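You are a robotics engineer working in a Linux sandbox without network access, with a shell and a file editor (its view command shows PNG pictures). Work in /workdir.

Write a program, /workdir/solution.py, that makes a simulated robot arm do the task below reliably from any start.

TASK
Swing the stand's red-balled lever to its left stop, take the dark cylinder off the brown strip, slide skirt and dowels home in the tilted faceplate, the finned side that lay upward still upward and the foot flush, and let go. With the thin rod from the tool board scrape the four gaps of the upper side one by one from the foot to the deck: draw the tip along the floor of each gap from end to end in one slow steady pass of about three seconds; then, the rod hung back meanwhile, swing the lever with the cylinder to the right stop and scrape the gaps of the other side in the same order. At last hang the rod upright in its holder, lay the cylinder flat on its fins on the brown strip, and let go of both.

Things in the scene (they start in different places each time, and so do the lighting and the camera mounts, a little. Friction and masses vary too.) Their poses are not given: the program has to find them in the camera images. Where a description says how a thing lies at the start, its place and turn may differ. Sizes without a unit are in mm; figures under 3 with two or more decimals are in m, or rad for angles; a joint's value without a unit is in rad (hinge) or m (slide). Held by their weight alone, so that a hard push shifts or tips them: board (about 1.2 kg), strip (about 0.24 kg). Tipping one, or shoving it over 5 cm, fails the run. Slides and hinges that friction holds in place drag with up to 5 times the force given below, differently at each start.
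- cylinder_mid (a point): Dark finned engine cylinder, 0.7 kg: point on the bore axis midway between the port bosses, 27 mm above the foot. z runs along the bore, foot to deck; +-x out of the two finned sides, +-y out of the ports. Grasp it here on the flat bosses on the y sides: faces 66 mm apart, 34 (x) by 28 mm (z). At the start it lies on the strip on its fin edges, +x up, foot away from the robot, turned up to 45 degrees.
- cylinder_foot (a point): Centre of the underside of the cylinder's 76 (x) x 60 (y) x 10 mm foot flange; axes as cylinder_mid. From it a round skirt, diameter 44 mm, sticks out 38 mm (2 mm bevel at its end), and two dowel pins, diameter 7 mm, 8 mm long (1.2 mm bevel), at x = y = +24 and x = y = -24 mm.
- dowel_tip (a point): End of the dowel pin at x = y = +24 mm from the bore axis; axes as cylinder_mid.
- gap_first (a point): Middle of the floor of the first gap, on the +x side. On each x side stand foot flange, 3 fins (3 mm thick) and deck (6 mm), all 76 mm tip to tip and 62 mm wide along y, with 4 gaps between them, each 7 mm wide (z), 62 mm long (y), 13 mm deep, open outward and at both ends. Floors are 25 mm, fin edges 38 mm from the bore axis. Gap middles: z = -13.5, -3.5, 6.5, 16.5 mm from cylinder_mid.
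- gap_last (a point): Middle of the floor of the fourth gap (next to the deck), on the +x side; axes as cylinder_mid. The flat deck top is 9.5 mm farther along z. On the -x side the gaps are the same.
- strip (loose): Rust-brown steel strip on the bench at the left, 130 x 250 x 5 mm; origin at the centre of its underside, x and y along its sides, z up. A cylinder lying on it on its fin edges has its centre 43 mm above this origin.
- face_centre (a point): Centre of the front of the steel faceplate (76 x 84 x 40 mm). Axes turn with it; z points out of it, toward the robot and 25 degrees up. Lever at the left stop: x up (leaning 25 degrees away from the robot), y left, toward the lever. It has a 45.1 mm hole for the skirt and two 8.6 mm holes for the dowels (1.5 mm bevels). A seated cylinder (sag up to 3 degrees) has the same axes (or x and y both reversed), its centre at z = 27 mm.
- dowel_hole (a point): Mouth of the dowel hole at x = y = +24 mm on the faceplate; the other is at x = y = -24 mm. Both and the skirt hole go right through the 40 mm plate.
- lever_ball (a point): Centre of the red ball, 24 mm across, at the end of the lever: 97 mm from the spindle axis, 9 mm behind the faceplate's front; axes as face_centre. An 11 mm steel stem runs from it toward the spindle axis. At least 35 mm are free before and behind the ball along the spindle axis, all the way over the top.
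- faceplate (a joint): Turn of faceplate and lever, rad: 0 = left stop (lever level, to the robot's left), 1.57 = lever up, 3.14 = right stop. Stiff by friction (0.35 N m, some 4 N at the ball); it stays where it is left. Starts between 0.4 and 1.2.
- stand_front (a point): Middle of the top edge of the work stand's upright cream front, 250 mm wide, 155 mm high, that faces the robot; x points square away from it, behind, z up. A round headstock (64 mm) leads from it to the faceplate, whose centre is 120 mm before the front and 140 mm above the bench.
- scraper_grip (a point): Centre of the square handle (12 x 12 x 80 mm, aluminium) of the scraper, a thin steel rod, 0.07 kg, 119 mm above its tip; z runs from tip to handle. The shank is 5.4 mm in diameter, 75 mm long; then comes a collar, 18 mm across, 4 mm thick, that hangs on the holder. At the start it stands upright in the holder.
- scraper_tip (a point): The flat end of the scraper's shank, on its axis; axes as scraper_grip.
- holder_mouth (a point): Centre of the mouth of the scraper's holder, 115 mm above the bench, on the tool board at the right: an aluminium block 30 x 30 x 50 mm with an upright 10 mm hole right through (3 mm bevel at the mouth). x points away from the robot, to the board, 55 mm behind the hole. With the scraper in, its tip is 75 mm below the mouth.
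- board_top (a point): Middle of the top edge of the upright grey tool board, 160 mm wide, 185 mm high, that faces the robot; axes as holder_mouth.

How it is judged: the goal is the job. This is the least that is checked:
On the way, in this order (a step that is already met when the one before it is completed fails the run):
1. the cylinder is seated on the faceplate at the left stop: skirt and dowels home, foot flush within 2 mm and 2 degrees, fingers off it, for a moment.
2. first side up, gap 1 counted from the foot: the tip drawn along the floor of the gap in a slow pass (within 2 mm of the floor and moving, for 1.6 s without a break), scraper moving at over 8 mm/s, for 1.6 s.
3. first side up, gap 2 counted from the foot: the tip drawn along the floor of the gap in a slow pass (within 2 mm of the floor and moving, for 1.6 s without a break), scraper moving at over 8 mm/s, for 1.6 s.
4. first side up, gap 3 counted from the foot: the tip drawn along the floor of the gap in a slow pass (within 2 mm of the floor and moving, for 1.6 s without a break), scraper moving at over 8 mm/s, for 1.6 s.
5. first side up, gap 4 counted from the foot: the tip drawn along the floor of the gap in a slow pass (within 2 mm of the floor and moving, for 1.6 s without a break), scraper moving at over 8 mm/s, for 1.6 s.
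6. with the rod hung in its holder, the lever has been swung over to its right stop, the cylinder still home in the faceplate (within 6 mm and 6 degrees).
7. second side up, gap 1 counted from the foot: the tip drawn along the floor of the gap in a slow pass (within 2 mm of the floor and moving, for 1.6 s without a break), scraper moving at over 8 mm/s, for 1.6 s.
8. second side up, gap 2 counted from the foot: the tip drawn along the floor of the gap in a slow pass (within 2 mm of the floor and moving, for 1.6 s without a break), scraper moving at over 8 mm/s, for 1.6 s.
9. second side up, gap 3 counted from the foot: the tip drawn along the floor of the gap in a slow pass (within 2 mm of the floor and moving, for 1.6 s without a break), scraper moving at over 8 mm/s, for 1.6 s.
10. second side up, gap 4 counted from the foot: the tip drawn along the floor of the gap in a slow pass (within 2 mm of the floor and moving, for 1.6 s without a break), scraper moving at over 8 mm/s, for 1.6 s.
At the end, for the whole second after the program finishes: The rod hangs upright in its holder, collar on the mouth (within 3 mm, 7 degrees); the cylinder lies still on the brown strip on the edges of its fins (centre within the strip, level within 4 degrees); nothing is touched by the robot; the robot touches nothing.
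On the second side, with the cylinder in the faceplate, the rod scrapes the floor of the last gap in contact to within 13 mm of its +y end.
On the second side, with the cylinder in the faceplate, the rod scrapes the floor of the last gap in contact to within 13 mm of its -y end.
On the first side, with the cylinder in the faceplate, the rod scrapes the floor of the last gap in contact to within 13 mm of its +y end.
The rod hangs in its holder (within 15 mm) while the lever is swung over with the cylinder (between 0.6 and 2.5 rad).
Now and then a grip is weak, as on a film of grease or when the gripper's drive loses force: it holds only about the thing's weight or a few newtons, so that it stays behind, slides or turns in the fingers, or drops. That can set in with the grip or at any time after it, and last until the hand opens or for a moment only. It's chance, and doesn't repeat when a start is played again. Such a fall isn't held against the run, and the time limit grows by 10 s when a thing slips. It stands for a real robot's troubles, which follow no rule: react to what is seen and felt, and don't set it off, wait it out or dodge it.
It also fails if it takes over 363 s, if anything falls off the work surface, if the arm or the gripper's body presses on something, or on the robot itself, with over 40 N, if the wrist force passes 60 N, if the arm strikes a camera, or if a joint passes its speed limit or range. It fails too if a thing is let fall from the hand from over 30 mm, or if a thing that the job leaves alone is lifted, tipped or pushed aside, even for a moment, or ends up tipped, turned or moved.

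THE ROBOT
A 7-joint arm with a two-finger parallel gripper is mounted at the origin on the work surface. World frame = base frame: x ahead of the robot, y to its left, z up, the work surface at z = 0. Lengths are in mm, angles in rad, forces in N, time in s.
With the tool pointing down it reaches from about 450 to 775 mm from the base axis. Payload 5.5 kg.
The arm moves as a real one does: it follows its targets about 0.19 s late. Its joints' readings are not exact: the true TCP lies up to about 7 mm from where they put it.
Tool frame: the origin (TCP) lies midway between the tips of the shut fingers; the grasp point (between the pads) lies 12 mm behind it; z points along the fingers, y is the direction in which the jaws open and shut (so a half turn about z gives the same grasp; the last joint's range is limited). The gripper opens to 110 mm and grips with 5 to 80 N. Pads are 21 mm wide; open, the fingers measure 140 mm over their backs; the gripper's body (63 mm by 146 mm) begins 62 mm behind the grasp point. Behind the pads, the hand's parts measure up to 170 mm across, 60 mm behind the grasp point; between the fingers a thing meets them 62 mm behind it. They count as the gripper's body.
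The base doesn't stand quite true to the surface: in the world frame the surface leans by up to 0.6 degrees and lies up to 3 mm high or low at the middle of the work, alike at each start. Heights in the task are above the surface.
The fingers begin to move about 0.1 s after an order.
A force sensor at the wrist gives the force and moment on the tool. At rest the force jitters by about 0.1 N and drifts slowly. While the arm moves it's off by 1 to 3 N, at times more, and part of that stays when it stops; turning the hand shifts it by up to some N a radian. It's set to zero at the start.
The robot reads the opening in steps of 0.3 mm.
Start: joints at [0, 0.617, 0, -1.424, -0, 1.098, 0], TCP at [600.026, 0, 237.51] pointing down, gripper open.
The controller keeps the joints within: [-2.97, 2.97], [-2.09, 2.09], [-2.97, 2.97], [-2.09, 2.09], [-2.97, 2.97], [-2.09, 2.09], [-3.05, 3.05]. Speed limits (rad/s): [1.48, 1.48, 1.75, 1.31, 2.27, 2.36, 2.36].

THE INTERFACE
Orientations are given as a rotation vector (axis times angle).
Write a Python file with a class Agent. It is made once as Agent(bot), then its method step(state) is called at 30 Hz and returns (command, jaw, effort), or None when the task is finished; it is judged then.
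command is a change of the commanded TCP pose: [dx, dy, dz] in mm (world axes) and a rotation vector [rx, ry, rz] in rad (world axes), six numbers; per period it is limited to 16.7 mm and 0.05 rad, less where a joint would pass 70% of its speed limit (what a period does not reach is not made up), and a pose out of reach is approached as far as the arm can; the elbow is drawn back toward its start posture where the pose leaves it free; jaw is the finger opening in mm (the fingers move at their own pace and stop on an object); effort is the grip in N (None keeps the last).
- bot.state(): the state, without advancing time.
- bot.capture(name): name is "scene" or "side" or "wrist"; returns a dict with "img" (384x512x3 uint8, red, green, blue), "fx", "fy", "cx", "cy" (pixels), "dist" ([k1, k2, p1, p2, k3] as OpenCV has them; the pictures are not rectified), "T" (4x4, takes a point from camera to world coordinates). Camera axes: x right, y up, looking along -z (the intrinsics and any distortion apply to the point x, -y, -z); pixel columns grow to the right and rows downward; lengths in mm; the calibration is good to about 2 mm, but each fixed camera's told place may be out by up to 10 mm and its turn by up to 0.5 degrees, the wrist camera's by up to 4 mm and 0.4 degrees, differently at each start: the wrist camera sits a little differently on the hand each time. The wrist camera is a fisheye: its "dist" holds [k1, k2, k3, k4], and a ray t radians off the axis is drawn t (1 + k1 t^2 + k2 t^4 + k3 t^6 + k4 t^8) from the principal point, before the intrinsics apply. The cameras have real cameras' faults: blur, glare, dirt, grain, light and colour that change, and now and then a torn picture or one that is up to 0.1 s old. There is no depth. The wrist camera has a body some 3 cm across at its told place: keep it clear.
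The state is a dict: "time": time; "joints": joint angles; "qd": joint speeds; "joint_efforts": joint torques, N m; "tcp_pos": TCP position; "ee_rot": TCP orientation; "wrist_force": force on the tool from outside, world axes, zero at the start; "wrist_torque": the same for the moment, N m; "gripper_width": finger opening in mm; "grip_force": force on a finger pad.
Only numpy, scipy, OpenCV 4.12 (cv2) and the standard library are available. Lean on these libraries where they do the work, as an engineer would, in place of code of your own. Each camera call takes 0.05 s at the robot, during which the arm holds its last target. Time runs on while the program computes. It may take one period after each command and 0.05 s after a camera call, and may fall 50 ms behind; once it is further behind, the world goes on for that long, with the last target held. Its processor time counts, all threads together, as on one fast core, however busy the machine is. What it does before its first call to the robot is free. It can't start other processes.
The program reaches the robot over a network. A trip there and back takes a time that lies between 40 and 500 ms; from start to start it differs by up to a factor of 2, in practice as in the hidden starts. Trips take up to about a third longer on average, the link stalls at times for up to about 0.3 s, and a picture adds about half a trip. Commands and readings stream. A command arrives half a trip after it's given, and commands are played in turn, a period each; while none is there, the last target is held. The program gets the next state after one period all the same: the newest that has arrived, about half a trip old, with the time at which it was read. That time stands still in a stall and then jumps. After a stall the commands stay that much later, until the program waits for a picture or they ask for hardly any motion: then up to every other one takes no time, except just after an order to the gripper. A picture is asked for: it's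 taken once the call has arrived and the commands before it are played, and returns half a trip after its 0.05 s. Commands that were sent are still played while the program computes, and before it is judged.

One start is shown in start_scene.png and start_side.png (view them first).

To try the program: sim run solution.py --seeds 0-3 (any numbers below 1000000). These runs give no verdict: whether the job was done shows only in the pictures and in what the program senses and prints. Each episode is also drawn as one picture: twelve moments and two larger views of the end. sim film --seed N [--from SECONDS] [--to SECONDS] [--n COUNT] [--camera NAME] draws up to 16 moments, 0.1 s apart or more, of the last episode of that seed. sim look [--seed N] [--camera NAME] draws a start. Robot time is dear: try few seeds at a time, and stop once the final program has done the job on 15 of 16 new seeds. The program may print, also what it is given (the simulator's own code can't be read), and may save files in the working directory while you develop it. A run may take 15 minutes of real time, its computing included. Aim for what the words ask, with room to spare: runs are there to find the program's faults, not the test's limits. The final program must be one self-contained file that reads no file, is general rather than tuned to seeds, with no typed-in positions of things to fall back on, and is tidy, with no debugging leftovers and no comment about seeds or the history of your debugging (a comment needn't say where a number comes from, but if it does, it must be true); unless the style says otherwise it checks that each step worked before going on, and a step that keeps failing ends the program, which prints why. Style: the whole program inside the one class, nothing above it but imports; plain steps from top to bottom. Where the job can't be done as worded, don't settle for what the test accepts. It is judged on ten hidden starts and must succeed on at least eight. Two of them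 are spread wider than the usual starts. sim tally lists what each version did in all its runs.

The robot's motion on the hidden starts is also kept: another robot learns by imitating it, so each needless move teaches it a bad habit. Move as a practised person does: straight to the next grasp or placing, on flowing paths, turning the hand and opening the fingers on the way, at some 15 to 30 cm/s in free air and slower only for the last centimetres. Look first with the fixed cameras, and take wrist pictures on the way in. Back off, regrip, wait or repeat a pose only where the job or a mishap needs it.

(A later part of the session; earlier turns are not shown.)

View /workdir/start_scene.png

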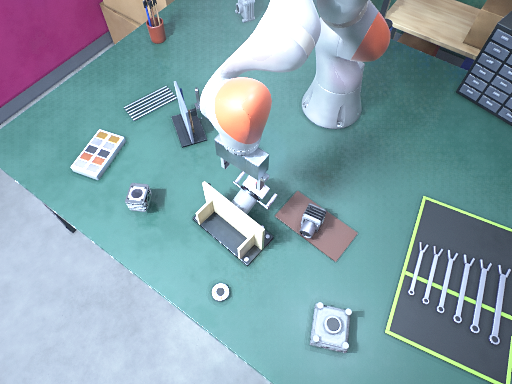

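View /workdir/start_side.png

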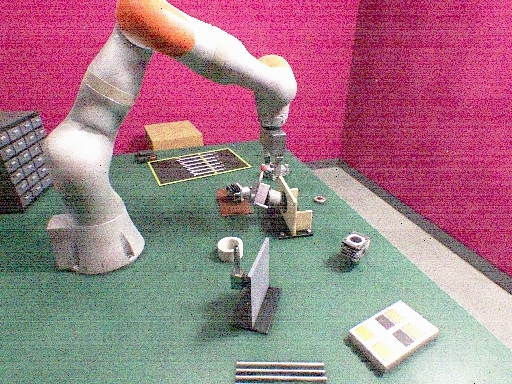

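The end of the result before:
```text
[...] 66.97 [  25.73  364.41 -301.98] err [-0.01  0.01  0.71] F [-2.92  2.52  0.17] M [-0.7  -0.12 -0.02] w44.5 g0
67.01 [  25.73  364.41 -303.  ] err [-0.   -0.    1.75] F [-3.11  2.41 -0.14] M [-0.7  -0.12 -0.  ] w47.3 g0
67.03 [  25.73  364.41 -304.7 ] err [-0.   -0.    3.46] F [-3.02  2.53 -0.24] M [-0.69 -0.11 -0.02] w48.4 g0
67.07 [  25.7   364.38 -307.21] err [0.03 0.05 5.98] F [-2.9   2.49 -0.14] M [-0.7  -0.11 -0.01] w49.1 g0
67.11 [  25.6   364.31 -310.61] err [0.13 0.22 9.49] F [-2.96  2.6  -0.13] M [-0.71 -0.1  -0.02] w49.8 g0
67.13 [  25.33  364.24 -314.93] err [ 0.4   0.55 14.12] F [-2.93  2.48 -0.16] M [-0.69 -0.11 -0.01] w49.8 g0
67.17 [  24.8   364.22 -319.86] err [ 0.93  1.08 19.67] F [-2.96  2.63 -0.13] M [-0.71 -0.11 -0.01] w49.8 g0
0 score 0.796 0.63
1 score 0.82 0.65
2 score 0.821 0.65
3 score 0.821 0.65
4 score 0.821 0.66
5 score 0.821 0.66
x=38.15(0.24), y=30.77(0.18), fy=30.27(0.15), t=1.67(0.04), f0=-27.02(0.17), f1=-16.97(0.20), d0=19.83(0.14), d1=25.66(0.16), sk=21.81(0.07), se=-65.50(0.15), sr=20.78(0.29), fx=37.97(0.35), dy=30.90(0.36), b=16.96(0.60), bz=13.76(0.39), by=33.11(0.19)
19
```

```bash
cd /workdir; cp head.txt head_v1.txt; cat > head.txt <<'E'
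from collections import deque
from itertools import product

import cv2
import numpy as np
from numpy.linalg import inv, norm
from scipy.ndimage import uniform_filter1d
from scipy.spatial.transform import Rotation


class Agent:
    """Seats an engine cylinder in a work stand, scrapes its fin gaps on both sides and clears up.

    The job is a generator that yields one command per period. Things are found by fitting edge
    models to the pictures; the last millimetres are felt with the wrist sensor.
    Poses are 4x4 matrices in mm.
    """

    DT = 1 / 30
    GAPS = (-13.5, -3.5, 6.5, 16.5)     # middles of the gaps along the bore
    FLOOR, FIN_TOP = 25.0, 38.0         # from the bore axis
    PASS_END, BESIDE = 29.0, 38.0       # along a gap: where a pass ends, and clear of the fins
    ROD_GRIP = 110.0                    # from the rod's tip to where it is held
    SENSOR = 199.0                      # from the force sensor to the TCP

    class Mishap(Exception):
        """A step went wrong and may be tried again."""

    def __init__(self, bot):
        cv2.setNumThreads(1)
        self.bot = bot
        self.random = np.random.default_rng(0)
        self.build_shapes()
        self.states, self.stale = deque(maxlen=200), 0
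        self.jaw, self.effort = 110.0, 40.0
        self.mount = None               # wrist camera in the tool frame
        self.things = {}                # name -> pose of all that stands or lies about
        self.load = self.held = None    # name of the thing in the hand, its pose in the tool frame
        self.wary = False               # whether a weakening grip interrupts the step
        self.regrasp = False            # whether the load must be put down and taken anew
        self.missing = None             # name and last known pose of a thing that fell
        self.track = None               # between two gaps: where the tip is, and the floor's height
        self.exit = (0, 0, 0)           # the way out of where the hand is; the next move starts with it
        self.job = self.run()

    def step(self, state):
        self.state = state
        self.stale += 1
        if not self.states or state['time'] > self.states[-1]['time']:
            self.states.append(state)
            self.stale = 0
        self.dt = self.DT if self.stale < 2 else 0.0    # feeling the way pauses while the link stalls
        try:
            return next(self.job, None)
        except RuntimeError as reason:
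            self.report(f'Stopped: {reason}')
            return None

    # ------------------------------------------------------------------ the job

    def run(self):
        self.target = self.tcp()
        yield from self.persist(self.survey)
        yield from self.persist(self.swing_lever, 0.0)
        yield from self.persist(self.mount_cylinder)
        yield from self.scrape_side()
        yield from self.persist(self.swing_lever, np.pi)
        yield from self.scrape_side()
        yield from self.persist(self.put_cylinder_away)
        self.report('Done')

    def scrape_side(self):
        for gap in range(len(self.GAPS)):
            yield from self.persist(self.scrape_gap, gap)
        yield from self.persist(self.put_rod_away)

    def persist(self, step, *args):
        """Do a step; after a mishap put things in order and try again, but not for ever."""
        for attempt in range(8):
            try:
                if attempt:
                    yield from self.recover()
                return (yield from step(*args))
            except self.Mishap as mishap:
                self.report(f'Mishap in {step.__name__}: {mishap}')
                reason = mishap
        raise RuntimeError(f'{step.__name__} keeps failing: {reason}')

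    def require(self, condition, complaint):
        if not condition:
            raise self.Mishap(complaint)

    def report(self, text):
        print(f'{self.state["time"]:5.1f} s  {text}')

    def survey(self):
        """Find the stand, its lever, the strip and the cylinder from the start pose."""
        scene, side, wrist = (self.picture(name) for name in ('scene', 'side', 'wrist'))
        self.calibrate(wrist)
        stand, score = self.find('stand', [scene, wrist], [wrist], self.yaws(-30, 30, 5),
                                 self.grid((500, 820), (-200, 240), 12), 12, (8, 8, 3, .006, .006, .05))
        self.require(score > 0.35, 'the stand is not seen')
        self.things['stand'] = stand
        self.align(scene)
        self.align(side)
        self.set_lever(self.ball_angle([scene, side, wrist], 0.3, 1.3))
        self.find_strip_and_cylinder(scene)
        self.side_view = side
        self.say('stand', stand[:3, 3], score, self.angle)  #D
        yield self.command(self.target)

    # ------------------------------------------------------------------ the lever

    def swing_lever(self, stop):
        """Take the ball, follow its circle until the stop is felt, and let go."""
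        yield from self.go(self.at_ball(self.angle, 55), jaw=50)
        view = yield from self.look()
        self.see_stand(view, with_lever=False)
        self.set_lever(self.ball_angle([view], max(self.angle - 1, 0), min(self.angle + 1, np.pi)))
        self.require(self.see_stand(view, lever_doubt=0.05) > 0.35, 'the lever is not seen')
        yield from self.travel([self.at_ball(self.angle, above) for above in (35, 12, 0)], (150, 150, 70))
        yield from self.grip(24, 50)
        sense, face = 1 if stop else -1, self.face()
        zero, give, angle, rate, drags, felt = self.force(3), np.zeros(3), self.angle, 0.0, [0.0] * 12, False
        while not felt and sense * (angle - stop) < 0.11 and self.gripping(24):
            x, y, _ = self.apply(inv(face) @ self.tcp(), (0, 0, -12))
            along = face[:3, :3] @ (y, -x, 0) * sense / np.hypot(x, y)
            force = self.force() - zero
            if norm(force) > 40:
                break
            give += 0.15 * self.DT * self.soften(force - along * (force @ along), 3)
            drags.append(-force @ along)
            drag, left = np.median(drags[-12:-4]), sense * (stop - angle)
            felt = left < 0.04 and drags[-1] > drag + 4 and drag > 2
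            creep = 0.0008 * min(drag, 15) * abs(angle - self.angle)    # the ball lags in the pads as it spins
            rate = min(rate + 2 * self.DT, 0.9, 0.027 + np.sqrt(2 * max(left + creep - 0.03, 0)))
            angle += sense * rate * (self.DT if left > 0.1 else self.dt)
            yield self.command(self.pose(give) @ self.at_ball(angle))
        self.say('swung', angle, give, np.median(drags), drags[-1], self.state['gripper_width'])  #D
        self.jaw = 50
        yield self.command(self.pose(give) @ self.at_ball(angle - sense * 0.02))
        yield from self.release(50)
        self.exit = face[:3, 0] * 35
        self.set_lever(stop if felt else np.clip(angle - sense * 0.3, 0, np.pi))
        self.require(felt, 'the lever did not reach its stop')
        self.report(f'Lever at the {"right" if stop else "left"} stop')

    def at_ball(self, angle, above=0.0):
        """Hand pose for the ball, the jaws along the spindle so that the ball can turn in them."""
        return self.face() @ self.axes((97 * np.sin(angle) - 12 + above, 97 * np.cos(angle), -9),
                                       (0, 0, -1), (-1, 0, 0))

    # ------------------------------------------------------------------ the cylinder

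    def mount_cylinder(self):
        yield from self.grasp_cylinder()
        if not self.in_faceplate(self.load_pose()):
            yield from self.offer_cylinder()
        yield from self.push_home()

    def put_cylinder_away(self):
        yield from self.grasp_cylinder()
        if self.in_faceplate(self.load_pose()):
            yield from self.draw_out()
        yield from self.lay_cylinder()
        yield from self.go(self.target)
        view = yield from self.look()
        self.see_lying(view, 'cylinder')
        on_strip = inv(self.things['strip']) @ self.things['cylinder']
        self.require(abs(on_strip[2, 0]) > 0.997 and (abs(on_strip[:2, 3]) < (45, 100)).all(),
                     'the cylinder does not lie on the strip')
        self.report(f'Cylinder on the strip, {norm(on_strip[:2, 3]):.0f} mm from its middle')

    def grasp_cylinder(self):
        """Take the cylinder, from the faceplate or from where it lies."""
        seated = self.in_faceplate(self.things['cylinder'])
        grasp, width = self.cylinder_grasp()
        yield from self.go(self.backed(self.things['cylinder'] @ grasp, 80), jaw=min(width + 26, 110))
        view = yield from self.look()
        if seated:
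            self.see_seated(view)
        else:
            self.see_lying(view, 'cylinder')
            self.see(view, 'strip', (5, 5, 2, .004, .004, .02))
        yield from self.reach_in(self.things['cylinder'] @ grasp)
        self.unloaded = self.force(1)
        yield from self.grip(width, 80, None if 'board' in self.things else self.find_board)
        self.hold('cylinder', grasp, width)
        self.exit = (0, 0, 0 if seated else 40)

    def cylinder_grasp(self):
        """The most natural free grasp (in the cylinder's frame) that can also lay it on its fins."""
        T = self.things['cylinder']
        options = []
        for angle, flip in product(np.radians(np.arange(-60, 61, 10)), (0, np.pi)):
            tool = self.pose((0, 0, 12), (0, 0, flip))
            bosses = self.pose((-1, 0, -5), (0, angle, 0)) @ self.axes((0, 0, 0), (0, 1, 0), (-1, 0, 0)) @ tool
            ends = self.pose((0, 0, -19.5), (0, 0, angle)) @ self.axes((17, 0, 0), (0, 0, 1), (-1, 0, 0)) @ tool
            options += [(abs(angle) + flip, bosses, 66), (5 + abs(abs(angle) - 0.8), ends, 91)]
        for margin in (12, 6, 1):
            for _, grasp, width in sorted(options, key=lambda option: option[0]):
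                hand = T @ grasp
                if (hand[2, 2] < -0.5
                        and self.free([hand, self.backed(hand, 40), self.backed(hand, 80)], width + 26, margin, 'cylinder')
                        and self.place_on_strip(inv(grasp), margin) is not None):
                    return grasp, width
        raise RuntimeError('the cylinder lies where it cannot be grasped')

    def place_on_strip(self, held, margin):
        """A pose on the strip at which the hand can lay the cylinder down, or None."""
        for yaw, y in product((0, 20, -20, 45, -45, 90, -90, 135, -135, 180), (0, 35, -35, 70)):
            place = self.things['strip'] @ self.pose((0, y, 0), (0, 0, np.radians(yaw))) @ self.lying
            hand = place @ inv(held)
            if self.free([hand, self.pose((0, 0, 60)) @ hand], 92, margin, 'cylinder', loaded=False):
                return place
        return None

    def offer_cylinder(self):
        """Carry the cylinder to the faceplate and line its skirt up with the hole."""
        def hand(depth):
            return self.seat() @ self.pose((0, 0, depth)) @ inv(self.held)

        def usable():
            return (self.held[0, 2] > 0.9 and norm(self.held[:3, 3] - (5, 0, -13)) < 12
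                    and self.free([hand(0), hand(55)], 90, 3, loaded=False))

        self.regrasp = self.wary = True
        self.require(usable(), 'the cylinder must be taken anew')
        yield from self.go(hand(55))
        view = yield from self.look()
        self.see_load(view)
        self.require(usable(), 'the cylinder has moved in the fingers')
        self.see_stand(view, lever_doubt=0.003)
        yield from self.travel([hand(46), hand(41)], (70, 30), 0.15)

    def push_home(self):
        """Slide the cylinder in, giving way to the hole, until the foot bears; then let go."""
        self.wary, self.regrasp = False, True
        seat = self.seat()
        at = inv(seat) @ self.target @ self.held
        zero, twist, touched, blocked, firm = self.force(4), self.torque(4), False, 0.0, 0
        for _ in range(450):
            depth = at[2, 3]
            touched = touched or depth < 33 or depth < 40 and norm(self.torque() - twist) > 120
            if not touched:
                zero, twist = zero + 0.15 * (self.force(8) - zero), twist + 0.15 * (self.torque(8) - twist)
            pivot = -65 if depth > 32 else (-92 - depth) / 2      # the skirt's end, then its engaged middle
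            lever = self.tcp()[:3, :3] @ (self.apply(self.held, (0, 0, pivot)) + (0, 0, self.SENSOR))
            force = self.force() - zero
            moment = (self.torque() - twist - np.cross(lever, force)) @ seat[:3, :3]
            force = force @ seat[:3, :3]
            shift, spin = 0.17 * self.soften(force * (1, 1, 0), 1.0), np.zeros(3)
            if depth > 32:
                if force[2] > 3:                                  # on the rim: move away from the contact
                    away = np.array([moment[1], -moment[0], 0])
                    shift = 1.3 * away / max(norm(away), 12 * force[2])
                speed = 4.5 if force[2] < 1.5 else 0.15 * (7 - force[2])
            else:
                spin = np.clip(8e-5 * self.soften(moment * (1, 1, 0), 120), -0.03, 0.03)
                top = np.clip(3 + 1.2 * (depth - 3) + 3 * max(depth - 10, 0), 3, 22)
                speed = top if force[2] < 5 else 0.25 * (16 - force[2])
                if 3.5 < depth < 10 and force[2] > 9:             # on the dowels: rock about the bore
                    blocked += self.dt
                    spin[2] = 0.025 * blocked * np.cos(2.5 * blocked)
            firm = firm + 1 if force[2] > 12 and depth < 3.5 else 0
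            if firm > 1 or depth < -5 or blocked > 5 or norm(force) > 40:
                break
            at = (self.pose((shift - (0, 0, speed)) * self.dt) @ at
                  @ self.pose((0, 0, pivot), spin * self.dt) @ self.pose((0, 0, -pivot)))
            yield self.command(seat @ at @ inv(self.held))
        self.say('seated', at[:3, 3], self.turn(at), force, blocked)  #D
        yield self.command(self.pose(seat[:3, 2] * 0.5) @ self.target)
        self.require(firm > 1, 'the foot does not bear on the faceplate')
        gap = self.see_depth(self.picture('wrist'))
        self.require(gap < 3, 'the cylinder is not home')
        yield from self.release(90)
        self.things['cylinder'] = self.seat() @ self.sagged
        self.exit = seat[:3, 0] * 60
        self.report(f'Cylinder seated, pushed with {force[2]:.0f} N')

    def draw_out(self):
        """Take the cylinder's weight and draw it out of the faceplate."""
        up, _, axis = self.face()[:3, :3].T
        start, give, out = self.target, 0.5 * up, self.depth(self.load_pose())
        first, zero = out, self.unloaded + (0, 0, -7.2)
        self.regrasp = True
        while out < 43:
            self.wary = out < 21
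            force = self.force() - zero
            if 18 < out < 21 and out - first > 12:
                self.require(force @ up < 4.5, 'the grip does not carry the cylinder')
            give += 0.17 * self.DT * self.soften(force - axis * (force @ axis), 1.5)
            out += self.DT * min(8 + 3 * (out - first), 28 if out < 21 else 60)
            yield self.command(self.pose(give + axis * (out - first)) @ start)
        self.exit = axis * 18

    def lay_cylinder(self):
        """Carry the cylinder to the strip, lower it until it rests on its fins, and let go."""
        def hand(height):
            return self.pose((0, 0, height)) @ place @ inv(self.held)

        def choose():
            for margin in (15, 6, 1):
                found = self.place_on_strip(self.held, margin)
                if found is not None:
                    return found
            upright = self.axes(self.things['strip'][:3, 3], (0, 1, 0), (0, 0, -1)) @ self.held
            upright[2, 3] += 5 - min((upright[:3, :3] @ p[:3])[2] - p[3] for p in self.probes['cylinder']) - upright[2, 3]
            return upright

        self.wary, self.regrasp = False, True
        place = choose()
        yield from self.go(hand(30), into=(0, 0, 20))
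        view = yield from self.look()
        if self.see_load(view) > 3:
            place = choose()
        zero = self.force(3)
        yield from self.travel([hand(15), hand(8), hand(3.5)], (100, 70, 25), 0.15)
        height = yield from self.lower(hand, 3.5, -12, 3.5, zero, 3.5)
        self.say('laid', height, self.force() - zero)  #D
        yield from self.release(min(self.width + 26, 110))
        self.exit = -self.target[:3, 2] * 85

    def lower(self, hand, height, lowest, speed, zero, limit):
        """Lower hand(height) until something bears on it, and take back the overshoot."""
        while height > lowest:
            if (self.force() - zero)[2] > limit:
                yield self.command(hand(height + 0.3 * speed))
                break
            height -= speed * self.dt
            yield self.command(hand(height))
        return height

    # ------------------------------------------------------------------ the rod

    def take_rod(self):
        """Take the rod out of its holder; one that has fallen is first hung back."""
        if not self.hangs(self.things['rod']):
            yield from self.pick_up_rod()
            yield from self.hang_rod()
        grasp = self.pose((0, 0, self.ROD_GRIP - 12), (0, np.pi, 0))
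        yield from self.go(self.in_holder(85) @ grasp, jaw=38)
        view = yield from self.look()
        self.see_board(view)
        self.see_hanging(view)
        yield from self.reach_in(self.things['rod'] @ grasp)
        yield from self.grip(12, 70)
        self.hold('rod', grasp, 12)
        self.exit = self.things['board'][:3, 2] * 135

    def in_holder(self, height, yaw=0.0):
        """Pose of the rod in or above its holder; at yaw 0 it is turned as for scraping."""
        board = self.things['board']
        return (self.axes(self.apply(board, (0, 0, 40 + height)), -self.face()[:3, 2], board[:3, 2])
                @ self.pose(r=(0, 0, yaw)))

    def hangs(self, rod):
        x, y, z = (inv(self.things['board']) @ rod)[:3, 3]
        return np.hypot(x, y) < 15 and z > 25 and rod[2, 2] > 0.9

    def at_gap(self, height, y, z):
        """Hand pose that puts the rod's tip at this place on the seated cylinder."""
        return self.things['cylinder'] @ self.axes((height, y, z), (0, 0, -1), (1, 0, 0)) @ inv(self.held)

    def scrape_gap(self, gap):
        """Enter a gap from its open end, feel for the floor and draw the tip along it."""
        z = self.GAPS[gap]
        if self.load is None:
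            yield from self.take_rod()
        self.wary, self.regrasp = True, False
        if self.track is None:
            yield from self.go(self.at_gap(self.FIN_TOP + 8, -self.BESIDE - 3, z), into=self.face()[:3, 0] * 30)
            view = yield from self.look()
            self.regrasp = self.see_load(view) > 8
            self.require(not self.regrasp, 'the rod has moved in the fingers')
            self.see_seated(view)
            sense, height, shift, path = 1, self.FLOOR + 3, 0.0, []
        else:
            sense, floor, last, shift = self.track
            height, path = floor + 1.7, [self.at_gap(floor + 2, -sense * self.BESIDE, last + shift)]
        self.track, self.exit = None, self.face()[:3, 0] * 35
        axes, y = self.things['cylinder'][:3, :3], -sense * self.BESIDE
        yield from self.travel(path + [self.at_gap(height, y, z + shift)], 45, 0.2)

        zero, touching = self.force(4), False
        while not touching:
            force = (self.force() - zero) @ axes
            if -sense * force[1] > 5 or abs(force[2]) > 12:
                yield from self.travel([self.at_gap(height, -sense * self.BESIDE, z + shift)], 45, 0.1)
                raise self.Mishap('the tip does not enter the gap')
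            self.regrasp = height < self.FLOOR - 6
            self.require(not self.regrasp, 'the floor is not felt')
            y = sense * min(sense * y + 18 * self.dt, -self.PASS_END)
            touching = sense * y == -self.PASS_END and force[0] > 1.5
            shift += 0.4 * self.DT * self.soften(force[2:], 1)[0]
            height -= 2 * self.dt
            yield self.command(self.at_gap(height, y, z + shift))

        height, periods, record = height + 0.25, 96, []
        start = height
        for _ in range(periods):
            force = (self.force() - zero) @ axes
            record.append((self.state['time'], sense * self.state['tcp_pos'] @ axes[:, 1], force[0]))
            height += 0.2 * self.DT * (force[0] - 3.5)
            shift += 0.4 * self.DT * self.soften(force[2:], 1)[0]
            y += sense * 2 * self.PASS_END / periods
            yield self.command(self.at_gap(height, y, z + shift))
        self.say('pass', start, height, shift, np.array(record)[::8, 2].round(1), force)  #D

        held = self.held
        self.regrasp = self.see_load(self.picture('wrist')) > 3
        self.require(not self.regrasp, 'the rod has moved in the fingers')
        self.held = held
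        steady, pressed = self.steady_time(record), np.array(record)[:, 2]
        self.require(steady > 1.8 and (pressed > 0.7).mean() > 0.9, 'the pass was broken')
        self.track = (-sense, height, z, shift)
        self.report(f'Gap {gap + 1} scraped: {steady:.1f} s without a break, floor at {height:.1f} mm, '
                    f'{pressed.min():.1f} to {pressed.max():.1f} N')

    @staticmethod
    def steady_time(record):
        """Longest time without a halt in rows of (time, travel, ...)."""
        longest = current = 0.0
        for before, after in zip(record, record[1:]):
            time = after[0] - before[0]
            if time > 0:
                moving = (after[1] - before[1]) / time > (9.5 if time < 0.1 else 13)
                current = current + time if moving else 0.0
                longest = max(longest, current)
        return longest

    def put_rod_away(self):
        if self.load is None and not self.hangs(self.things['rod']):
            yield from self.pick_up_rod()
        if self.load:
            yield from self.hang_rod()
        else:
            yield from self.go(self.in_holder(85) @ self.pose((0, 0, self.ROD_GRIP - 12), (0, np.pi, 0)), jaw=38)
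            view = yield from self.look()
            self.see_board(view)
            self.see_hanging(view)

    def hanging_yaw(self, held, loaded=True):
        """A turn about the holder's axis at which the hand can hang the rod, or None."""
        for margin, yaw in product((12, 4), np.radians(sorted(range(-165, 181, 15), key=abs))):
            if self.free([self.in_holder(height, yaw) @ inv(held) for height in (0, 50, 140)], 38, margin, 'rod', False):
                return yaw
        return None

    def hang_rod(self):
        """Lower the rod into its holder until the collar bears, and let go."""
        def hand(height):
            return self.in_holder(height, yaw) @ inv(self.held)

        self.wary, self.regrasp, self.track = False, True, None
        yaw = self.hanging_yaw(self.held) or 0.0
        yield from self.go(hand(95), into=(0, 0, 45))
        view = yield from self.look()
        moved = self.see_load(view)
        self.see_board(view)
        if moved > 8:
            yield from self.travel([hand(95)], 100)
            view = yield from self.look()
            self.see_load(view)
        yield from self.travel([hand(82), hand(68), hand(10), hand(2.5)], (70, 70, 130, 40), 0.2)
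        yield from self.arrive(1.5)
        height = yield from self.lower(hand, 2.5, -5, 2.5, self.force(3), 1.5)
        self.say('hung', height)  #D
        yield from self.release(38)
        self.things['rod'] = self.in_holder(0)
        self.exit = -self.target[:3, 2] * 75
        self.require(height > -5, 'the collar is not felt on the holder')
        self.report('Rod hung in its holder')

    def pick_up_rod(self):
        """Take a rod that lies on the bench, the hand leaning so that it can then hang it."""
        def choose():
            rod = self.things['rod']
            for lean, flip in product(np.radians([35, 25, 15, 0]), (0, np.pi)):
                along = rod[:3, 2] * (1, 1, 0) / norm(rod[:2, 2])
                hand = self.axes(self.apply(rod, (0, 0, self.ROD_GRIP - 8)), np.cross((0, 0, 1), along),
                                 -np.sin(lean) * along - (0, 0, np.cos(lean))) @ self.pose(r=(0, 0, flip))
                hand[2, 3] += 10.5 * np.sin(lean) - 5
                if (self.free([hand, self.backed(hand, 80)], 38, 2, 'rod')
                        and self.hanging_yaw(inv(hand) @ rod) is not None):
                    return inv(rod) @ hand
            raise RuntimeError('the rod lies where it cannot be grasped')

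        yield from self.go(self.backed(self.things['rod'] @ choose(), 70), jaw=38)
        view = yield from self.look()
        self.see_lying(view, 'rod')
        grasp = choose()
        hand = self.things['rod'] @ grasp
        yield from self.travel([self.backed(hand, 40), self.pose((0, 0, 6)) @ hand], 100)
        yield from self.arrive(1.5)
        yield from self.lower(lambda height: self.pose((0, 0, height)) @ hand, 6, -5, 3, self.force(3), 2)
        yield from self.travel([self.pose((0, 0, 0.7)) @ self.target], 20, 0.1)
        grasp = inv(self.things['rod']) @ self.target
        yield from self.grip(12, 80)
        self.hold('rod', grasp, 12)
        self.exit = (0, 0, 150)

    # ------------------------------------------------------------------ after a mishap

    def recover(self):
        """Get back to a known state: put down what is badly held, find what was lost."""
        self.wary, self.track = False, None
        if self.load and not self.holding():
            name, last = self.load, self.load_pose()
            yield from self.release(92 if name == 'cylinder' else 38)
            self.exit = -self.target[:3, 2] * 60
            if name == 'rod' and self.hangs(last):
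                self.things[name] = self.in_holder(0)
            elif name == 'cylinder' and self.in_faceplate(last, 60):
                self.things[name] = self.seat()
            else:
                self.missing = name, self.things.pop(name)
        elif self.load == 'rod' and self.regrasp:
            yield from self.return_rod()
        elif self.load == 'cylinder':
            yield from self.return_cylinder()
        if self.missing:
            yield from self.search_bench(*self.missing)

    def return_rod(self):
        rod = self.load_pose()
        if self.hangs(rod) and (inv(self.things['board']) @ rod)[2, 3] < 105:
            yield from self.travel([self.in_holder(4) @ inv(self.held)], 40)
            yield from self.release(38)
            self.things['rod'], self.exit = self.in_holder(0), (0, 0, 60)
            return
        yield from self.go(self.target)
        view = yield from self.look()
        self.see_load(view, lost=True)
        yield from self.hang_rod()

    def return_cylinder(self):
        yield from self.wait(0.2)
        view = self.picture('wrist')
        if self.in_faceplate(self.load_pose(), 45):
            depth = self.see_depth(view)
            if depth < 24:
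                yield from self.release(92)
                self.things['cylinder'] = self.seat() @ self.pose((0, 0, depth))
                self.exit = -self.target[:3, 2] * 60
                return
            yield from self.travel([self.pose(self.face()[:3, 2] * (50 - depth)) @ self.target], 40)
            view = yield from self.look()
        self.see_load(view, lost=True)
        yield from self.lay_cylinder()

    def search_bench(self, name, last):
        """Look down on the place where a thing fell and find it in any of its resting poses."""
        x, y = last[:2, 3] * np.clip(norm(last[:2, 3]) - 30, 440, 650) / norm(last[:2, 3])
        self.looks = getattr(self, 'looks', 0) + 1
        yield from self.go(self.pose((x, y, 270), (0, 0, np.arctan2(y, x) - np.pi / 2 * (self.looks % 2 == 0)))
                           @ self.pose(r=(0, np.pi, 0)), jaw=110)
        view = yield from self.look()
        spots = last[:3, 3] * (1, 1, 0) + self.grid((-190, 190), (-190, 190), 7)
        turns = [turn @ rest for rest, span in self.rests[name] for turn in self.yaws(0, span - 1, 8)]
        T, score = self.find(name, [view], [view], turns, spots, 7, (5, 5, 4, .04, .04, .08), 10, self.around())
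        self.say('searched', T, score)  #D
        self.require(score > 0.5, f'the {name} is not found')
        if name == 'cylinder' and T[:3, 0] @ (last[:3, 0] + (0, 0, 3)) < 0:
            T = T @ self.pose(r=(0, 0, np.pi))
        self.things[name], self.missing = T, None

    def not_there(self, name):
        self.missing = name, self.things.pop(name)
        raise self.Mishap(f'the {name} is not where it was thought to be')

    # ------------------------------------------------------------------ where things are

    def face(self):
        """The faceplate's frame with the lever at the left stop."""
        return self.things['stand'] @ self.face_on_stand

    def seat(self):
        """Pose of a cylinder that is home, its upper side as +x."""
        return self.face() @ self.pose((0, 0, 27), (0, 0, np.pi * round(self.angle / np.pi) - self.angle))

    def depth(self, cylinder):
        """How far a cylinder stands out from home."""
        return (inv(self.seat()) @ cylinder)[2, 3]

    def in_faceplate(self, cylinder, within=33):
        x, y, z = (inv(self.seat()) @ cylinder)[:3, 3]
        return np.hypot(x, y) < 20 and -20 < z < within

    def set_lever(self, angle):
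        self.angle = angle
        self.things['rotor'] = self.face() @ self.pose(r=(0, 0, -angle))

    def around(self, *but):
        """Shapes and poses of all known things but the named ones."""
        return [(self.shapes[name], T) for name, T in self.things.items() if name not in but]

    def picture(self, name):
        view = self.prepare(self.bot.capture(name))
        view.update(fixed=name != 'wrist', robot=[], maps={})
        self.state = self.bot.state()
        if name == 'wrist' and self.mount is not None:
            view['hand'] = view['T'] @ inv(self.told_mount)
            view['T'] = view['hand'] @ self.mount
            view['robot'] = [(self.hand_shape(self.state['gripper_width']), view['hand'])]
        return view

    def look(self):
        """A wrist picture, once the lagging arm has caught up."""
        if not (yield from self.arrive(1.2)):
            self.target = self.tcp()
        return self.picture('wrist')

    def calibrate(self, view):
        """Find where the wrist camera really sits from where it sees the fingers."""
        if self.mount is None:
            told, hand, fingers = inv(self.tcp()) @ view['T'], self.tcp(), self.hand_shape(110)
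            q, score, _ = self.fit([view], lambda q: [(fingers, view['T'] @ inv(self.nudged(told, q)))],
                                   (2, 2, 2, .003, .003, .003), reach=14)
            self.require(score > 0.4, 'the fingers are not seen')
            self.told_mount, self.mount = told, self.nudged(told, q)
            view.update(T=hand @ self.mount, hand=hand, robot=[(fingers, hand)])

    def align(self, view):
        """Shift a fixed camera so that it agrees with the wrist camera about the stand."""
        shape, stand = self.shapes['stand'], self.things['stand']
        q, _, _ = self.fit([view], lambda q: [(shape, self.pose(q) @ stand)], (9, 9, 3), reach=8)
        view['T'] = self.pose(-q) @ view['T']

    def ball_angle(self, views, low, high):
        """The lever angle at which the pictures show a red disc of the ball's size."""
        angles = np.arange(low - 0.04, high + 0.05, 0.015)
        balls = self.apply(self.face(), np.column_stack([97 * np.sin(angles), 97 * np.cos(angles), 0 * angles - 9]))
        ring = np.array([(np.cos(a), np.sin(a)) for a in np.arange(16) * np.pi / 8])
        total = 0
        for view in views:
            r, g, b = cv2.split(view['smooth'])
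            red = np.clip((r - g - 1.5 * abs(g - b)) / (r + g + b + 60), 0, 0.2)
            radius = 12 * view['fx'] / norm(balls - view['T'][:3, 3], axis=1)[:, None, None]
            for size, weight in ((0.5, 1), (0.85, 1), (1.2, -1)):
                pixels = self.project(view, balls)[:, None] + size * radius * ring
                total = total + weight * cv2.remap(red, np.float32(pixels), None, cv2.INTER_LINEAR).mean(1)
        return angles[total.argmax()]

    def find_strip_and_cylinder(self, scene):
        r, g, b = cv2.split(cv2.GaussianBlur(scene['smooth'], (0, 0), 1))
        rust = np.clip((r - np.maximum(g, 0.9 * b) - abs(g - b)) / (r + g + b + 60) * 1500, 0, 60)
        brown = dict(scene, smooth=cv2.merge([rust] * 3), grain=2.0, maps={})
        strip, score = self.find('strip', [brown], [brown, scene], self.yaws(-40, 40, 5),
                                 self.grid((280, 760), (80, 540), 12), 12, (8, 8, .1, 1e-4, 1e-4, .05), 3)
        self.require(score > 0.35, 'the strip is not seen')
        cylinder, score = self.find('cylinder', [scene], [scene], [T @ self.lying for T in self.yaws(-60, 60, 10)],
                                    self.apply(strip, self.grid((-56, 56), (-112, 112), 4)), 4,
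                                    (5, 5, 1, 1e-4, 1e-4, .1), 6)
        self.require(score > 0.25, 'the cylinder is not seen')
        self.things.update(strip=strip, cylinder=cylinder)
        self.say('strip', strip[:3, 3], (inv(self.things['stand']) @ cylinder)[:3, 3], score)  #D

    def find_board(self):
        """Find the tool board while the arm is away from it."""
        scene = self.picture('scene')
        self.align(scene)
        views = [scene, self.side_view]
        board, score = self.find('board', views, views, self.yaws(-72, 6, 6),
                                 self.grid((300, 720), (-500, -60), 12), 12, (8, 8, 2, .002, .002, .05), 3)
        self.things['board'] = board
        self.things['rod'] = self.in_holder(0)
        self.say('board', board[:3, 3], score, (inv(self.things['stand']) @ board)[:3, 3])  #D

    def in_view(self, view, *but):
        """All that may hide the named things in a wrist picture."""
        return self.around(*but) + ([(self.shapes[self.load], view['hand'] @ self.held)] if self.load else [])

    def see(self, view, name, sigma, reach=12):
        """Correct a thing's pose from a wrist picture, within sigma in its own axes."""
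        shape, T = self.shapes[name], self.things[name]
        q, score, _ = self.fit([view], lambda q: [(shape, self.nudged(T, q))], sigma, self.in_view(view, name), reach)
        if score > 0.3:
            self.things[name] = self.nudged(T, q)
        self.say('see', name, q, score)  #D
        return score

    def see_stand(self, view, lever_doubt=0.01, with_lever=True):
        def place(q):
            moved = self.nudged(face, q)
            return [(self.shapes['stand'], moved @ inv(self.face_on_stand)),
                    (self.shapes['rotor'], moved @ self.pose(r=(0, 0, -angle - q[6])))][:1 + with_lever]

        face, angle = self.face(), self.angle
        q, score, _ = self.fit([view], place, (2, 2, 2, .003, .003, .003, lever_doubt),
                               self.in_view(view, 'stand', *['rotor'] * with_lever), 14)
        self.say('see stand', q, score, angle + q[6])  #D
        if score > 0.3:
            self.things['stand'] = place(q)[0][1]
            self.set_lever(angle + q[6])
        return score

    def see_seated(self, view):
        """Find the cylinder in the faceplate, however far it stands out."""
        self.see_stand(view)
        home = self.seat() @ self.sagged
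        spots = np.outer(np.arange(0, 31, 1.5), home[:3, 2])
        fits = []
        for T in [home] + self.scan([view], self.shapes['cylinder'], [home - self.pose(home[:3, 3]) + np.eye(4)],
                                    home[:3, 3] + spots, 1.5, 2):
            self.things['cylinder'] = T
            fits.append((self.see(view, 'cylinder', (.5, .5, 1.2, .008, .012, .012), 5) + 0.06 * (T is home),
                         self.things['cylinder']))
        score, self.things['cylinder'] = max(fits, key=lambda found: found[0])
        self.say('seated depth', self.depth(self.things['cylinder']), score)  #D
        if score < 0.42:
            self.not_there('cylinder')

    def see_depth(self, view):
        """How far the held cylinder stands out of the faceplate, whose hole it is in."""
        def place(q):
            return [(self.shapes['cylinder'], self.seat() @ self.pose((0, 0, depth + q[0])))]

        self.see_stand(view)
        fits, believed = [], self.depth(self.load_pose())
        for depth in np.arange(0, 41, 4.0):
            q, score, _ = self.fit([view], place, (1.5,), self.around(), 4)
            fits.append((score - 0.004 * abs(depth + q[0] - believed), depth + q[0]))
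        self.say('depth', believed, np.array(fits).T)  #D
        return max(fits)[1]

    def see_lying(self, view, name):
        """Find a thing anew near where it is thought to lie."""
        T = self.things[name]
        rest = T - self.pose(T[:3, 3]) + np.eye(4)
        lean = 0.008 if abs((inv(self.things['strip']) @ T)[:2, 3] / (50, 100)).max() < 1 else 0.04
        found, score = self.find(name, [view], [view], [turn @ rest for turn in self.yaws(-15, 15, 5)],
                                 T[:3, 3] + self.grid((-30, 30), (-30, 30), 3), 3, (2, 2, 2, lean, lean, .04))
        self.say('lying', found[:3, 3] - T[:3, 3], score)  #D
        if score < 0.42:
            self.not_there(name)
        self.things[name] = found

    def see_board(self, view):
        score = self.see(view, 'board', (5, 5, 3, .005, .005, .035), 20)
        if score < 0.55:
            T = self.things['board']
            found, better = self.find('board', [view], [view], self.yaws(-78, 12, 4),
                                      T[:3, 3] + self.grid((-70, 70), (-70, 70), 5), 5, (4, 4, 3, .005, .005, .04))
            if better > score:
                self.things['board'], score = found, better
        self.require(score > 0.4, 'the tool board is not seen')

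    def see_hanging(self, view):
        """Find how the rod sits in the holder and how its square handle is turned."""
        fits = []
        for yaw in np.radians(np.arange(-40, 45, 10)):
            T = self.in_holder(0, yaw)
            q, score, _ = self.fit([view], lambda q: [(self.shapes['rod'], self.nudged(T, q))],
                                   (1.2, 1.2, .3, .005, .005, .08), self.around('rod'), 5)
            fits.append((score, self.nudged(T, q)))
        score, self.things['rod'] = max(fits, key=lambda found: found[0])
        self.say('hanging', np.array([f[0] for f in fits]))  #D
        if score < 0.4:
            self.not_there('rod')

    def see_load(self, view, lost=False):
        """Correct the pose of the thing in the hand; returns how far its working end has moved."""
        def attempt(held, sigma, reach, bonus):
            def moved(q):
                return self.nudged(pads, q) @ inv(pads) @ held
            q, score, _ = self.fit([view], lambda q: [(shape, view['hand'] @ moved(q))], sigma, self.around(), reach)
            fits.append((score + bonus, moved(q)))

        shape, pads, fits, rod = self.shapes[self.load], self.pose((0, 0, -12)), [], self.load == 'rod'
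        attempt(self.held, (.7, .2, .7, .004, .006, .004), 6, 0.04)
        attempt(self.held, (3, .3, 3, .005, .04, .2 if rod else .005), 14, 0.0)
        if lost or max(score for score, _ in fits) < 0.55:
            hand = view['hand'] - self.pose(view['hand'][:3, 3]) + np.eye(4)
            turns = [hand @ pads @ self.pose(r=(0, a, 0)) @ inv(pads) @ self.held
                     for a in np.radians(np.arange(-64, 65, 4))]
            slides = self.grid((-12, 12), (-33, 51), 3) if rod else self.grid((-24, 24), (-18, 33), 3)
            for T in self.scan([view], shape, turns, self.apply(view['hand'], slides[:, [0, 2, 1]]), 3, 5):
                attempt(inv(view['hand']) @ T, (2, .3, 2, .005, .03, .1 if rod else .005), 8, -0.08)
        end, before = (0, 0, 0 if rod else -65), self.held
        self.held = max(fits, key=lambda found: found[0])[1]
        self.say('see load', np.array([f[0] for f in fits]), self.apply(self.held, end) - self.apply(before, end))  #D
        return norm(self.apply(self.held, end) - self.apply(before, end))

    # ------------------------------------------------------------------ the hand

    def tcp(self):
        return self.pose(self.state['tcp_pos'], self.state['ee_rot'])

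    def load_pose(self):
        return self.tcp() @ self.held

    def force(self, count=2):
        return np.mean([self.states[-i]['wrist_force'] for i in range(1, count + 1)], 0)

    def torque(self, count=2):
        """Moment at the sensor, in N mm."""
        return 1000 * np.mean([self.states[-i]['wrist_torque'] for i in range(1, count + 1)], 0)

    @staticmethod
    def soften(force, band):
        """What is left of a force beyond a dead band."""
        return force * max(0.0, 1 - band / (norm(force) + 1e-9))

    def holding(self):
        return self.state['gripper_width'] > (45 if self.load == 'cylinder' else 10)

    def gripping(self, width):
        return self.state['gripper_width'] > width - 3 and self.state['grip_force'] > 0.75 * self.effort

    def command(self, T):
        """The command that takes the target to T; the grip is watched all the while."""
        if self.load:
            self.require(self.holding(), f'the {self.load} has left the hand')
            if self.wary and not self.gripping(self.width):
                self.regrasp = True
                raise self.Mishap(f'the grip on the {self.load} is weak')
        change = [*(T[:3, 3] - self.target[:3, 3]), *self.turn(T @ inv(self.target))]
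        self.target = T
        return change, self.jaw, self.effort

    def wait(self, seconds):
        for _ in range(round(seconds / self.DT)):
            yield self.command(self.target)

    def arrive(self, tolerance):
        """Wait for the arm to catch up with its target; tells whether it did."""
        for _ in range(40):
            if norm(self.state['tcp_pos'] - self.target[:3, 3]) < tolerance:
                return True
            yield self.command(self.target)
        return False

    def backed(self, hand, distance):
        return hand @ self.pose((0, 0, -distance))

    def reach_in(self, hand):
        yield from self.travel([self.backed(hand, back) for back in (58, 12, 0)], (150, 150, 70))

    def grip(self, width, effort, meanwhile=None):
        """Close softly, so that the first finger does not knock, then squeeze."""
        yield from self.arrive(6)
        self.effort = 12
        for self.jaw in np.arange(width + 8, width - 5, -1.5):
            yield self.command(self.target)
        self.jaw, self.effort = 0, effort
        yield self.command(self.target)
        if meanwhile:
            meanwhile()
        for _ in range(24):
            if self.state['grip_force'] > 0.9 * effort:
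                return
            yield self.command(self.target)

    def hold(self, name, grasp, width):
        self.width = self.state['gripper_width']
        self.say('gripped', self.width, self.state['grip_force'])  #D
        if not width - 2 < self.width < width + 6 or not self.gripping(width):
            self.jaw, self.exit = min(width + 26, 110), -self.target[:3, 2] * 60
            raise self.Mishap(f'the {name} is not gripped well')
        self.load, self.held, self.width = name, inv(grasp), width
        del self.things[name]

    def release(self, opening):
        if self.load:
            self.things[self.load] = self.load_pose()
        self.load, self.jaw, self.wary, self.regrasp = None, opening, False, False
        width = self.state['gripper_width']
        for _ in range(45):
            yield self.command(self.target)
            if self.state['gripper_width'] > min(width + 3, opening - 1):
                return

    # ------------------------------------------------------------------ moving

    def joints(self, poses):
        """Joint angles for hand poses, elbow up; the third joint is left out."""
        wrist = poses[:, :3, 3] - 284 * poses[:, :3, 2] - (0, 0, 360)
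        base = np.arctan2(wrist[:, 1], wrist[:, 0])
        elbow = np.arccos(np.clip(((wrist ** 2).sum(1) - 420 ** 2 - 400 ** 2) / (2 * 420 * 400), -1, 1))
        shoulder = (np.arctan2(np.hypot(wrist[:, 0], wrist[:, 1]), wrist[:, 2])
                    - np.arctan2(400 * np.sin(elbow), 420 + 400 * np.cos(elbow)))
        forearm = Rotation.from_euler('ZY', np.column_stack([base, shoulder + elbow]))
        R = forearm.inv().as_matrix() @ poses[:, :3, :3]
        return np.column_stack([base, shoulder, elbow, np.arctan2(R[:, 1, 2], R[:, 0, 2]),
                                np.arccos(np.clip(R[:, 2, 2], -1, 1)), np.arctan2(R[:, 2, 1], -R[:, 2, 0])])

    def overreach(self, poses):
        """By how much (rad) the poses take a joint too near its limit or the arm too straight."""
        q = abs(np.unwrap(self.joints(poses), axis=0))
        return max(0, (q - (2.9, 2.0, 2.07, 2.2, 2.06, 2.95)).max(), (0.25 - q[:, [2, 4]]).max())

    def clearance(self, poses, opening, but=None, loaded=True):
        """Per hand pose, the least distance from hand, camera and load to bench and known things."""
        probes = [(x, y, -74, 0) for x in (-32, 0, 32) for y in np.linspace(-80, 80, 11)]
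        probes += [(x, y, -100, 0) for x in (-32, 32) for y in (-74, -37, 0, 37, 74)]
        probes += [(0, 0, -150, 45), (0, 0, -210, 60), (0, 0, -284, 80)]
        probes += [(*self.mount[:3, 3], 20), (*self.mount[:3, 3] + (25, 0, 0), 18)]
        body = len(probes)
        probes += [(x, side * (opening / 2 + 7), z, 8) for x in (-4, 4) for side in (-1, 1) for z in (-7, -25, -45)]
        if self.load and loaded:
            probes += [(*self.apply(self.held, p[:3]), p[3]) for p in self.probes[self.load]]
        probes = np.array(probes, float)
        points = (poses[:, :3, :3] @ probes[:, :3].T + poses[:, :3, 3:]).astype(np.float32)
        least = (points[:, 2] - probes[:, 3])[:, :body].min(1)
        for shape, T in self.around('strip', but):
            M = (shape['inverse'] @ inv(T)).astype(np.float32)[:, None, :3]
            beyond = abs(M[..., :3] @ points + M[..., 3:]) - shape['core'][:, None, :, None].astype(np.float32)
            distance = norm(np.maximum(beyond, 0), axis=2) + np.minimum(beyond.max(2), 0)
            least = np.minimum(least, (distance - probes[:, 3]).min((0, 2)))
        return least

    def free(self, poses, opening, margin, but=None, loaded=True):
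        poses = np.array(poses)
        return not self.overreach(poses) and self.clearance(poses, opening, but, loaded).min() > margin

    def attitude(self, hand):
        """A hand pose as position, lean from straight down (2) and yaw within the last joint's range."""
        axis = np.cross((0, 0, -1), hand[:3, 2])
        lean = axis * np.arctan2(norm(axis), -hand[2, 2]) / (norm(axis) + 1e-12)
        jaws, azimuth = self.pose(r=-lean)[:3, :3] @ hand[:3, 1], np.arctan2(hand[1, 3], hand[0, 3])
        yaw = (np.arctan2(-jaws[0], jaws[1]) - azimuth + np.pi) % (2 * np.pi) - np.pi + azimuth
        return np.array([*hand[:3, 3], *lean[:2], yaw])

    def go(self, goal, jaw=None, into=(0, 0, 0)):
        """Leave by the exit, cross on the flattest clear arc and come in to the goal from `into`."""
        if goal is self.target:
            goal = self.pose(self.exit) @ goal
        jaw, start, way_out = self.jaw if jaw is None else jaw, self.target[:3, 3], norm(self.exit)
        first, last = self.attitude(self.pose(self.exit) @ self.target), self.attitude(self.pose(into) @ goal)
        shares = np.linspace(0, 1, 17)
        outward = (first + last)[:2] / norm((first + last)[:2])
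        options = []
        for rise, out in ((0, 0), (20, 0), (0, -30), (0, 30), (40, 0), (30, -40), (30, 50), (70, 0), (0, -70),
                          (70, -60), (70, 80), (110, 0), (150, 0), (150, 100)):
            rows = first + np.outer(shares ** 2 * (3 - 2 * shares), last - first)
            rows[:, :3] += np.outer(np.sin(np.pi * shares), (*out * outward, rise))
            arc = np.array([self.pose(row[:3], (*row[3:5], 0)) @ self.pose(r=(0, 0, row[5])) @ self.pose(r=(0, np.pi, 0))
                            for row in rows])
            room = self.clearance(arc, self.state['gripper_width'] if self.load else jaw)
            need = np.minimum(18, np.minimum(room[0] - 1 + 60 * shares, room[-1] - 1 + 60 * (1 - shares)))
            options.append((max((need - room).max(), 0) + 500 * self.overreach(arc), arc))
            if options[-1][0] == 0:
                break
        self.say('go', len(options), options[-1][0], room[[0, -1]])  #D
        if options[-1][0] or len(options) > 1: self.say('  arcs', np.array([o[0] for o in options]))  #D
        for T in self.plan([*min(options, key=lambda option: option[0])[1], goal], 250, 0.4):
            if norm(self.state['tcp_pos'] - start) > way_out:
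                self.jaw, self.exit = jaw, (0, 0, 0)
            yield self.command(T)
        self.jaw, self.exit = jaw, (0, 0, 0)

    def travel(self, goals, speed=250, ease=0.3):
        for T in self.plan(goals, speed, ease):
            yield self.command(T)

    def plan(self, goals, speed, ease):
        """One pose per period on a path through the goals, smoothed over `ease` seconds."""
        def between(at, marks, rows):
            return np.column_stack([np.interp(at, marks, column) for column in rows.T])

        def poses(rows):
            out = np.tile(np.eye(4), (len(rows), 1, 1))
            out[:, :3, 3], out[:, :3, :3] = rows[:, :3], Rotation.from_quat(rows[:, 3:]).as_matrix()
            return out

        knots = np.array([self.target, *goals])
        quats = Rotation.from_matrix(knots[:, :3, :3]).as_quat()
        quats[1:] *= np.cumprod(np.sign((quats[1:] * quats[:-1]).sum(1)))[:, None]
        rows = between(np.arange(10 * len(goals) + 1) / 10, np.arange(len(knots)),
                       np.column_stack([knots[:, :3, 3], quats]))
        change = np.diff(rows, axis=0)
        joint_change = abs(np.diff(np.unwrap(self.joints(poses(rows)), axis=0), axis=0))
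        times = np.max([norm(change[:, :3], axis=1) / np.repeat(np.broadcast_to(speed, len(goals)), 10),
                        2 * norm(change[:, 3:], axis=1) / 1.25,
                        (joint_change / (0.58 * np.array([1.48, 1.48, 1.31, 2.27, 2.36, 2.36]))).max(1)], 0)
        marks = np.concatenate([[0], np.cumsum(times + 1e-6)])
        half = max(1, round(ease / self.DT / 4))
        rows = between(np.arange(1 - 2 * half, marks[-1] / self.DT + 2 * half + 1) * self.DT, marks, rows)
        for _ in range(2):
            rows = uniform_filter1d(rows, 2 * half + 1, axis=0, mode='nearest')
        return poses(rows)

    # ------------------------------------------------------------------ models

    def build_shapes(self):
        box, post = self.box, self.post
        lean = np.radians(25)
        face = self.face_on_stand = self.axes((-120, 0, 140), (0, 1, 0), (-np.cos(lean), 0, np.sin(lean)))
        self.lying = self.axes((0, 0, 43), (0, 1, 0), (-1, 0, 0))       # the cylinder on the strip
        self.sagged = self.pose((-1.1, 0, 0.8), (0, -0.015, 0))         # the cylinder let go in its seat
        stand = [box((-49.7, 79), (-124.6, 124.6), (0, 10)), box((0, 11.3), (-124.5, 124.5), (10, 154.4)),
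                 post((0, 0, -130), (0, 0, -52.8), 32, rims=(), frame=face),
                 post((0, 0, -52.8), (0, 0, -44.9), 37, frame=face),
                 box((-16, -10), (-75.5, 75.5), (-54.3, -48.2), frame=face)]
        for s in (-1, 1):
            stand += [box((11.3, 79.4), (s * 85.3, s * 94.5), (10, 94.5)),
                      post((-35.7, s * 110, 10), (-35.7, s * 110, 17), 7, rims=(1,)),
                      post((-12, s * 68.5, -48.2), (-12, s * 68.5, -1.6), 3.9, rims=(1,), frame=face)]
        rotor = [box((-37.8, 37.8), (-41.8, 41.8), (-39.8, 0)), post((0, 0, -1), (0, 0, 0), 23.6, rims=(1,)),
                 post((0, 42, -9), (0, 90, -9), 5.4, rims=()), self.sphere((0, 97, -9), 11.7, 2)]
        board = [box((55, 64), (-79.5, 79.5), (9, 185)), box((6.6, 103), (-79, 79), (0, 9)),
                 box((-15, 15), (-15, 15), (65, 115), 1.5), box((15, 55), (-6, 6), (71, 99.5))]
        rod = [box((-5.9, 5.9), (-5.9, 5.9), (79, 158.4)), post((0, 0, 75), (0, 0, 79), 8.9),
               post((0, 0, 0), (0, 0, 75), 2.55, rims=(-1,)), post((0, 0, 158.4), (0, 0, 161.5), 4.3, rims=(1,))]
        rod += [box((-6.1, 6.1), (-6.1, 6.1), (z - 0.35, z + 0.35), 0.6) for z in (91.5, 95, 143, 146.7)]
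        cylinder = [box((-38, 38), (-30.2, 30.2), (-27, -17), corner=8), box((-38, 38), (-31, 31), (19.9, 25.8), corner=8),
                    box((-25, 25), (-25, 25), (-17, 20), 0), box((-17, 17), (-33, 33), (-14, 14), 0.5),
                    post((0, 0, -63), (0, 0, -27), 21.9, rims=()), post((0, 0, -65.2), (0, 0, -63), 20.7, rims=(-1,))]
        cylinder += [box((-38, 38), (-31, 31), (z - 1.6, z + 1.6), corner=8) for z in (-8.5, 1.5, 11.5)]
        cylinder += [post((s * 24, s * 24, -35), (s * 24, s * 24, -27), 3.5, 0.5, rims=(-1,)) for s in (-1, 1)]
        strip = [box((-65, 65), (-125, 125), (0, 4.5))]
        self.shapes = {name: self.shape(parts) for name, parts in dict(
            stand=stand, rotor=rotor, board=board, rod=rod, cylinder=cylinder, strip=strip).items()}
        # Spheres (x, y, z, radius) that stand for a carried thing when a path is checked.
        self.probes = dict(rod=[(0, 0, z, 3) for z in range(3, 90, 12)],
                           cylinder=[(x, y, z, 4) for x in (-34, 0, 34) for y in (-28, 0, 28) for z in (-23, 0, 22)]
                           + [(x, y, -57, 8) for x, y in ((14, 0), (-14, 0), (0, 14), (0, -14))])
        # Resting poses on the bench, each with the range of yaws (degrees) that look different.
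        self.rests = dict(
            rod=[(self.axes((0, 0, 12), (0, 1, 0), (1, 0, -0.036)), 360)],
            cylinder=[(self.pose((0, 0, -3)) @ self.lying, 360), (self.axes((0, 0, 34), (0, 0, 1), (1, 0, 0)), 360),
                      (self.pose((0, 0, 27), (np.pi, 0, 0)), 180), (self.pose((0, 0, 66)), 180)])

    def hand_shape(self, opening):
        parts = [self.box((-31.5, 31.5), (-74, 74), (-130, -84), 0)]
        for s in (-1, 1):
            parts += [self.box((-10.3, 10.3), (s * opening / 2, s * (opening / 2 + 3)), (-26, 0)),
                      self.box((-10.2, 10.2), (s * (opening / 2 + 3.2), s * (opening / 2 + 14.7)), (-60, 0.4))]
        return self.shape(parts)

E
python3 - <<'E'
s=open('vis.txt').read()
s=s.replace("""            if spread not in view:
                view[spread] = self.edge_maps(view, spread)
            bare = dict(view, robot=[])
""","""            if spread not in view['maps']:
                view['maps'][spread] = self.edge_maps(view, spread)
            near = dict(view, robot=view['robot'] if np.ptp(spots, axis=0).max() < 100 else [])
            fast = dict(view, T=view['T'].astype(np.float32), dist=[float(k) for k in view['dist']])
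""").replace("self.visible(bare,","self.visible(near,").replace("""self.project(dict(view, T=view['T'].astype(np.float32), dist=list(map(float, view['dist']))),
                                         points[None] + spots[:, None].astype(np.float32)) + 0.5""","""self.project(fast, points[None] + spots[:, None].astype(np.float32)) + 0.5""").replace("""                    score[i] += view[spread][bins, np.clip(pixel[..., 1], 0, 383).astype(np.int32),
                                             np.clip(pixel[..., 0], 0, 511).astype(np.int32)].mean(1)""","""                    score[i] += view['maps'][spread][bins, np.clip(pixel[..., 1], 0, 383).astype(np.int32),
                                                     np.clip(pixel[..., 0], 0, 511).astype(np.int32)].mean(1)""")
s=s.replace("max(float(np.median(step)), 0.7)","max(float(np.median(step)), 0.55)")
s=s.replace("    def grid(self","""    def find(self, name, coarse, fine, turns, spots, pitch, sigma, count=4, others=()):
        \"\"\"Scan the coarse views for a thing, fit the best guesses to the fine ones; sigma in world axes.\"\"\"
        def place(q):
            return [(shape, self.pose(guess[:3, 3] + q[:3], q[3:]) @ self.pose(-guess[:3, 3]) @ guess)]

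        shape, fits = self.shapes[name], []
        for guess in self.scan(coarse, shape, turns, spots, pitch, count):
            reach = int(np.clip(1.2 * pitch * fine[0]['fx'] / norm(fine[0]['T'][:3, 3] - guess[:3, 3]), 4, 16))
            q, score, _ = self.fit(fine, place, sigma, others, reach)
            fits.append((place(q)[0][1], score))
        return max(fits, key=lambda found: found[1])

    def yaws(self, first, last, step):
        return [self.pose(r=(0, 0, np.radians(angle))) for angle in range(first, last + 1, step)]

    def grid(self""")
open('vis.txt','w').write(s)
E
cat > mk.sh <<'E'
cd /workdir; cat head.txt vis.txt | sed -e :a -e '/^\n*$/{$d;N;ba' -e '}' > full.py; grep -v '#D$' full.py > solution.py; cat full.py wrap.txt > dev.py
E
sed -i "s/v\['robot'\]=\[\];v\['hand'\]/v['robot']=[];v['maps']={};v['hand']/" an.py
sh mk.sh; time sim run dev.py --seeds 1-4 > o1.txt; cat o1.txt
```

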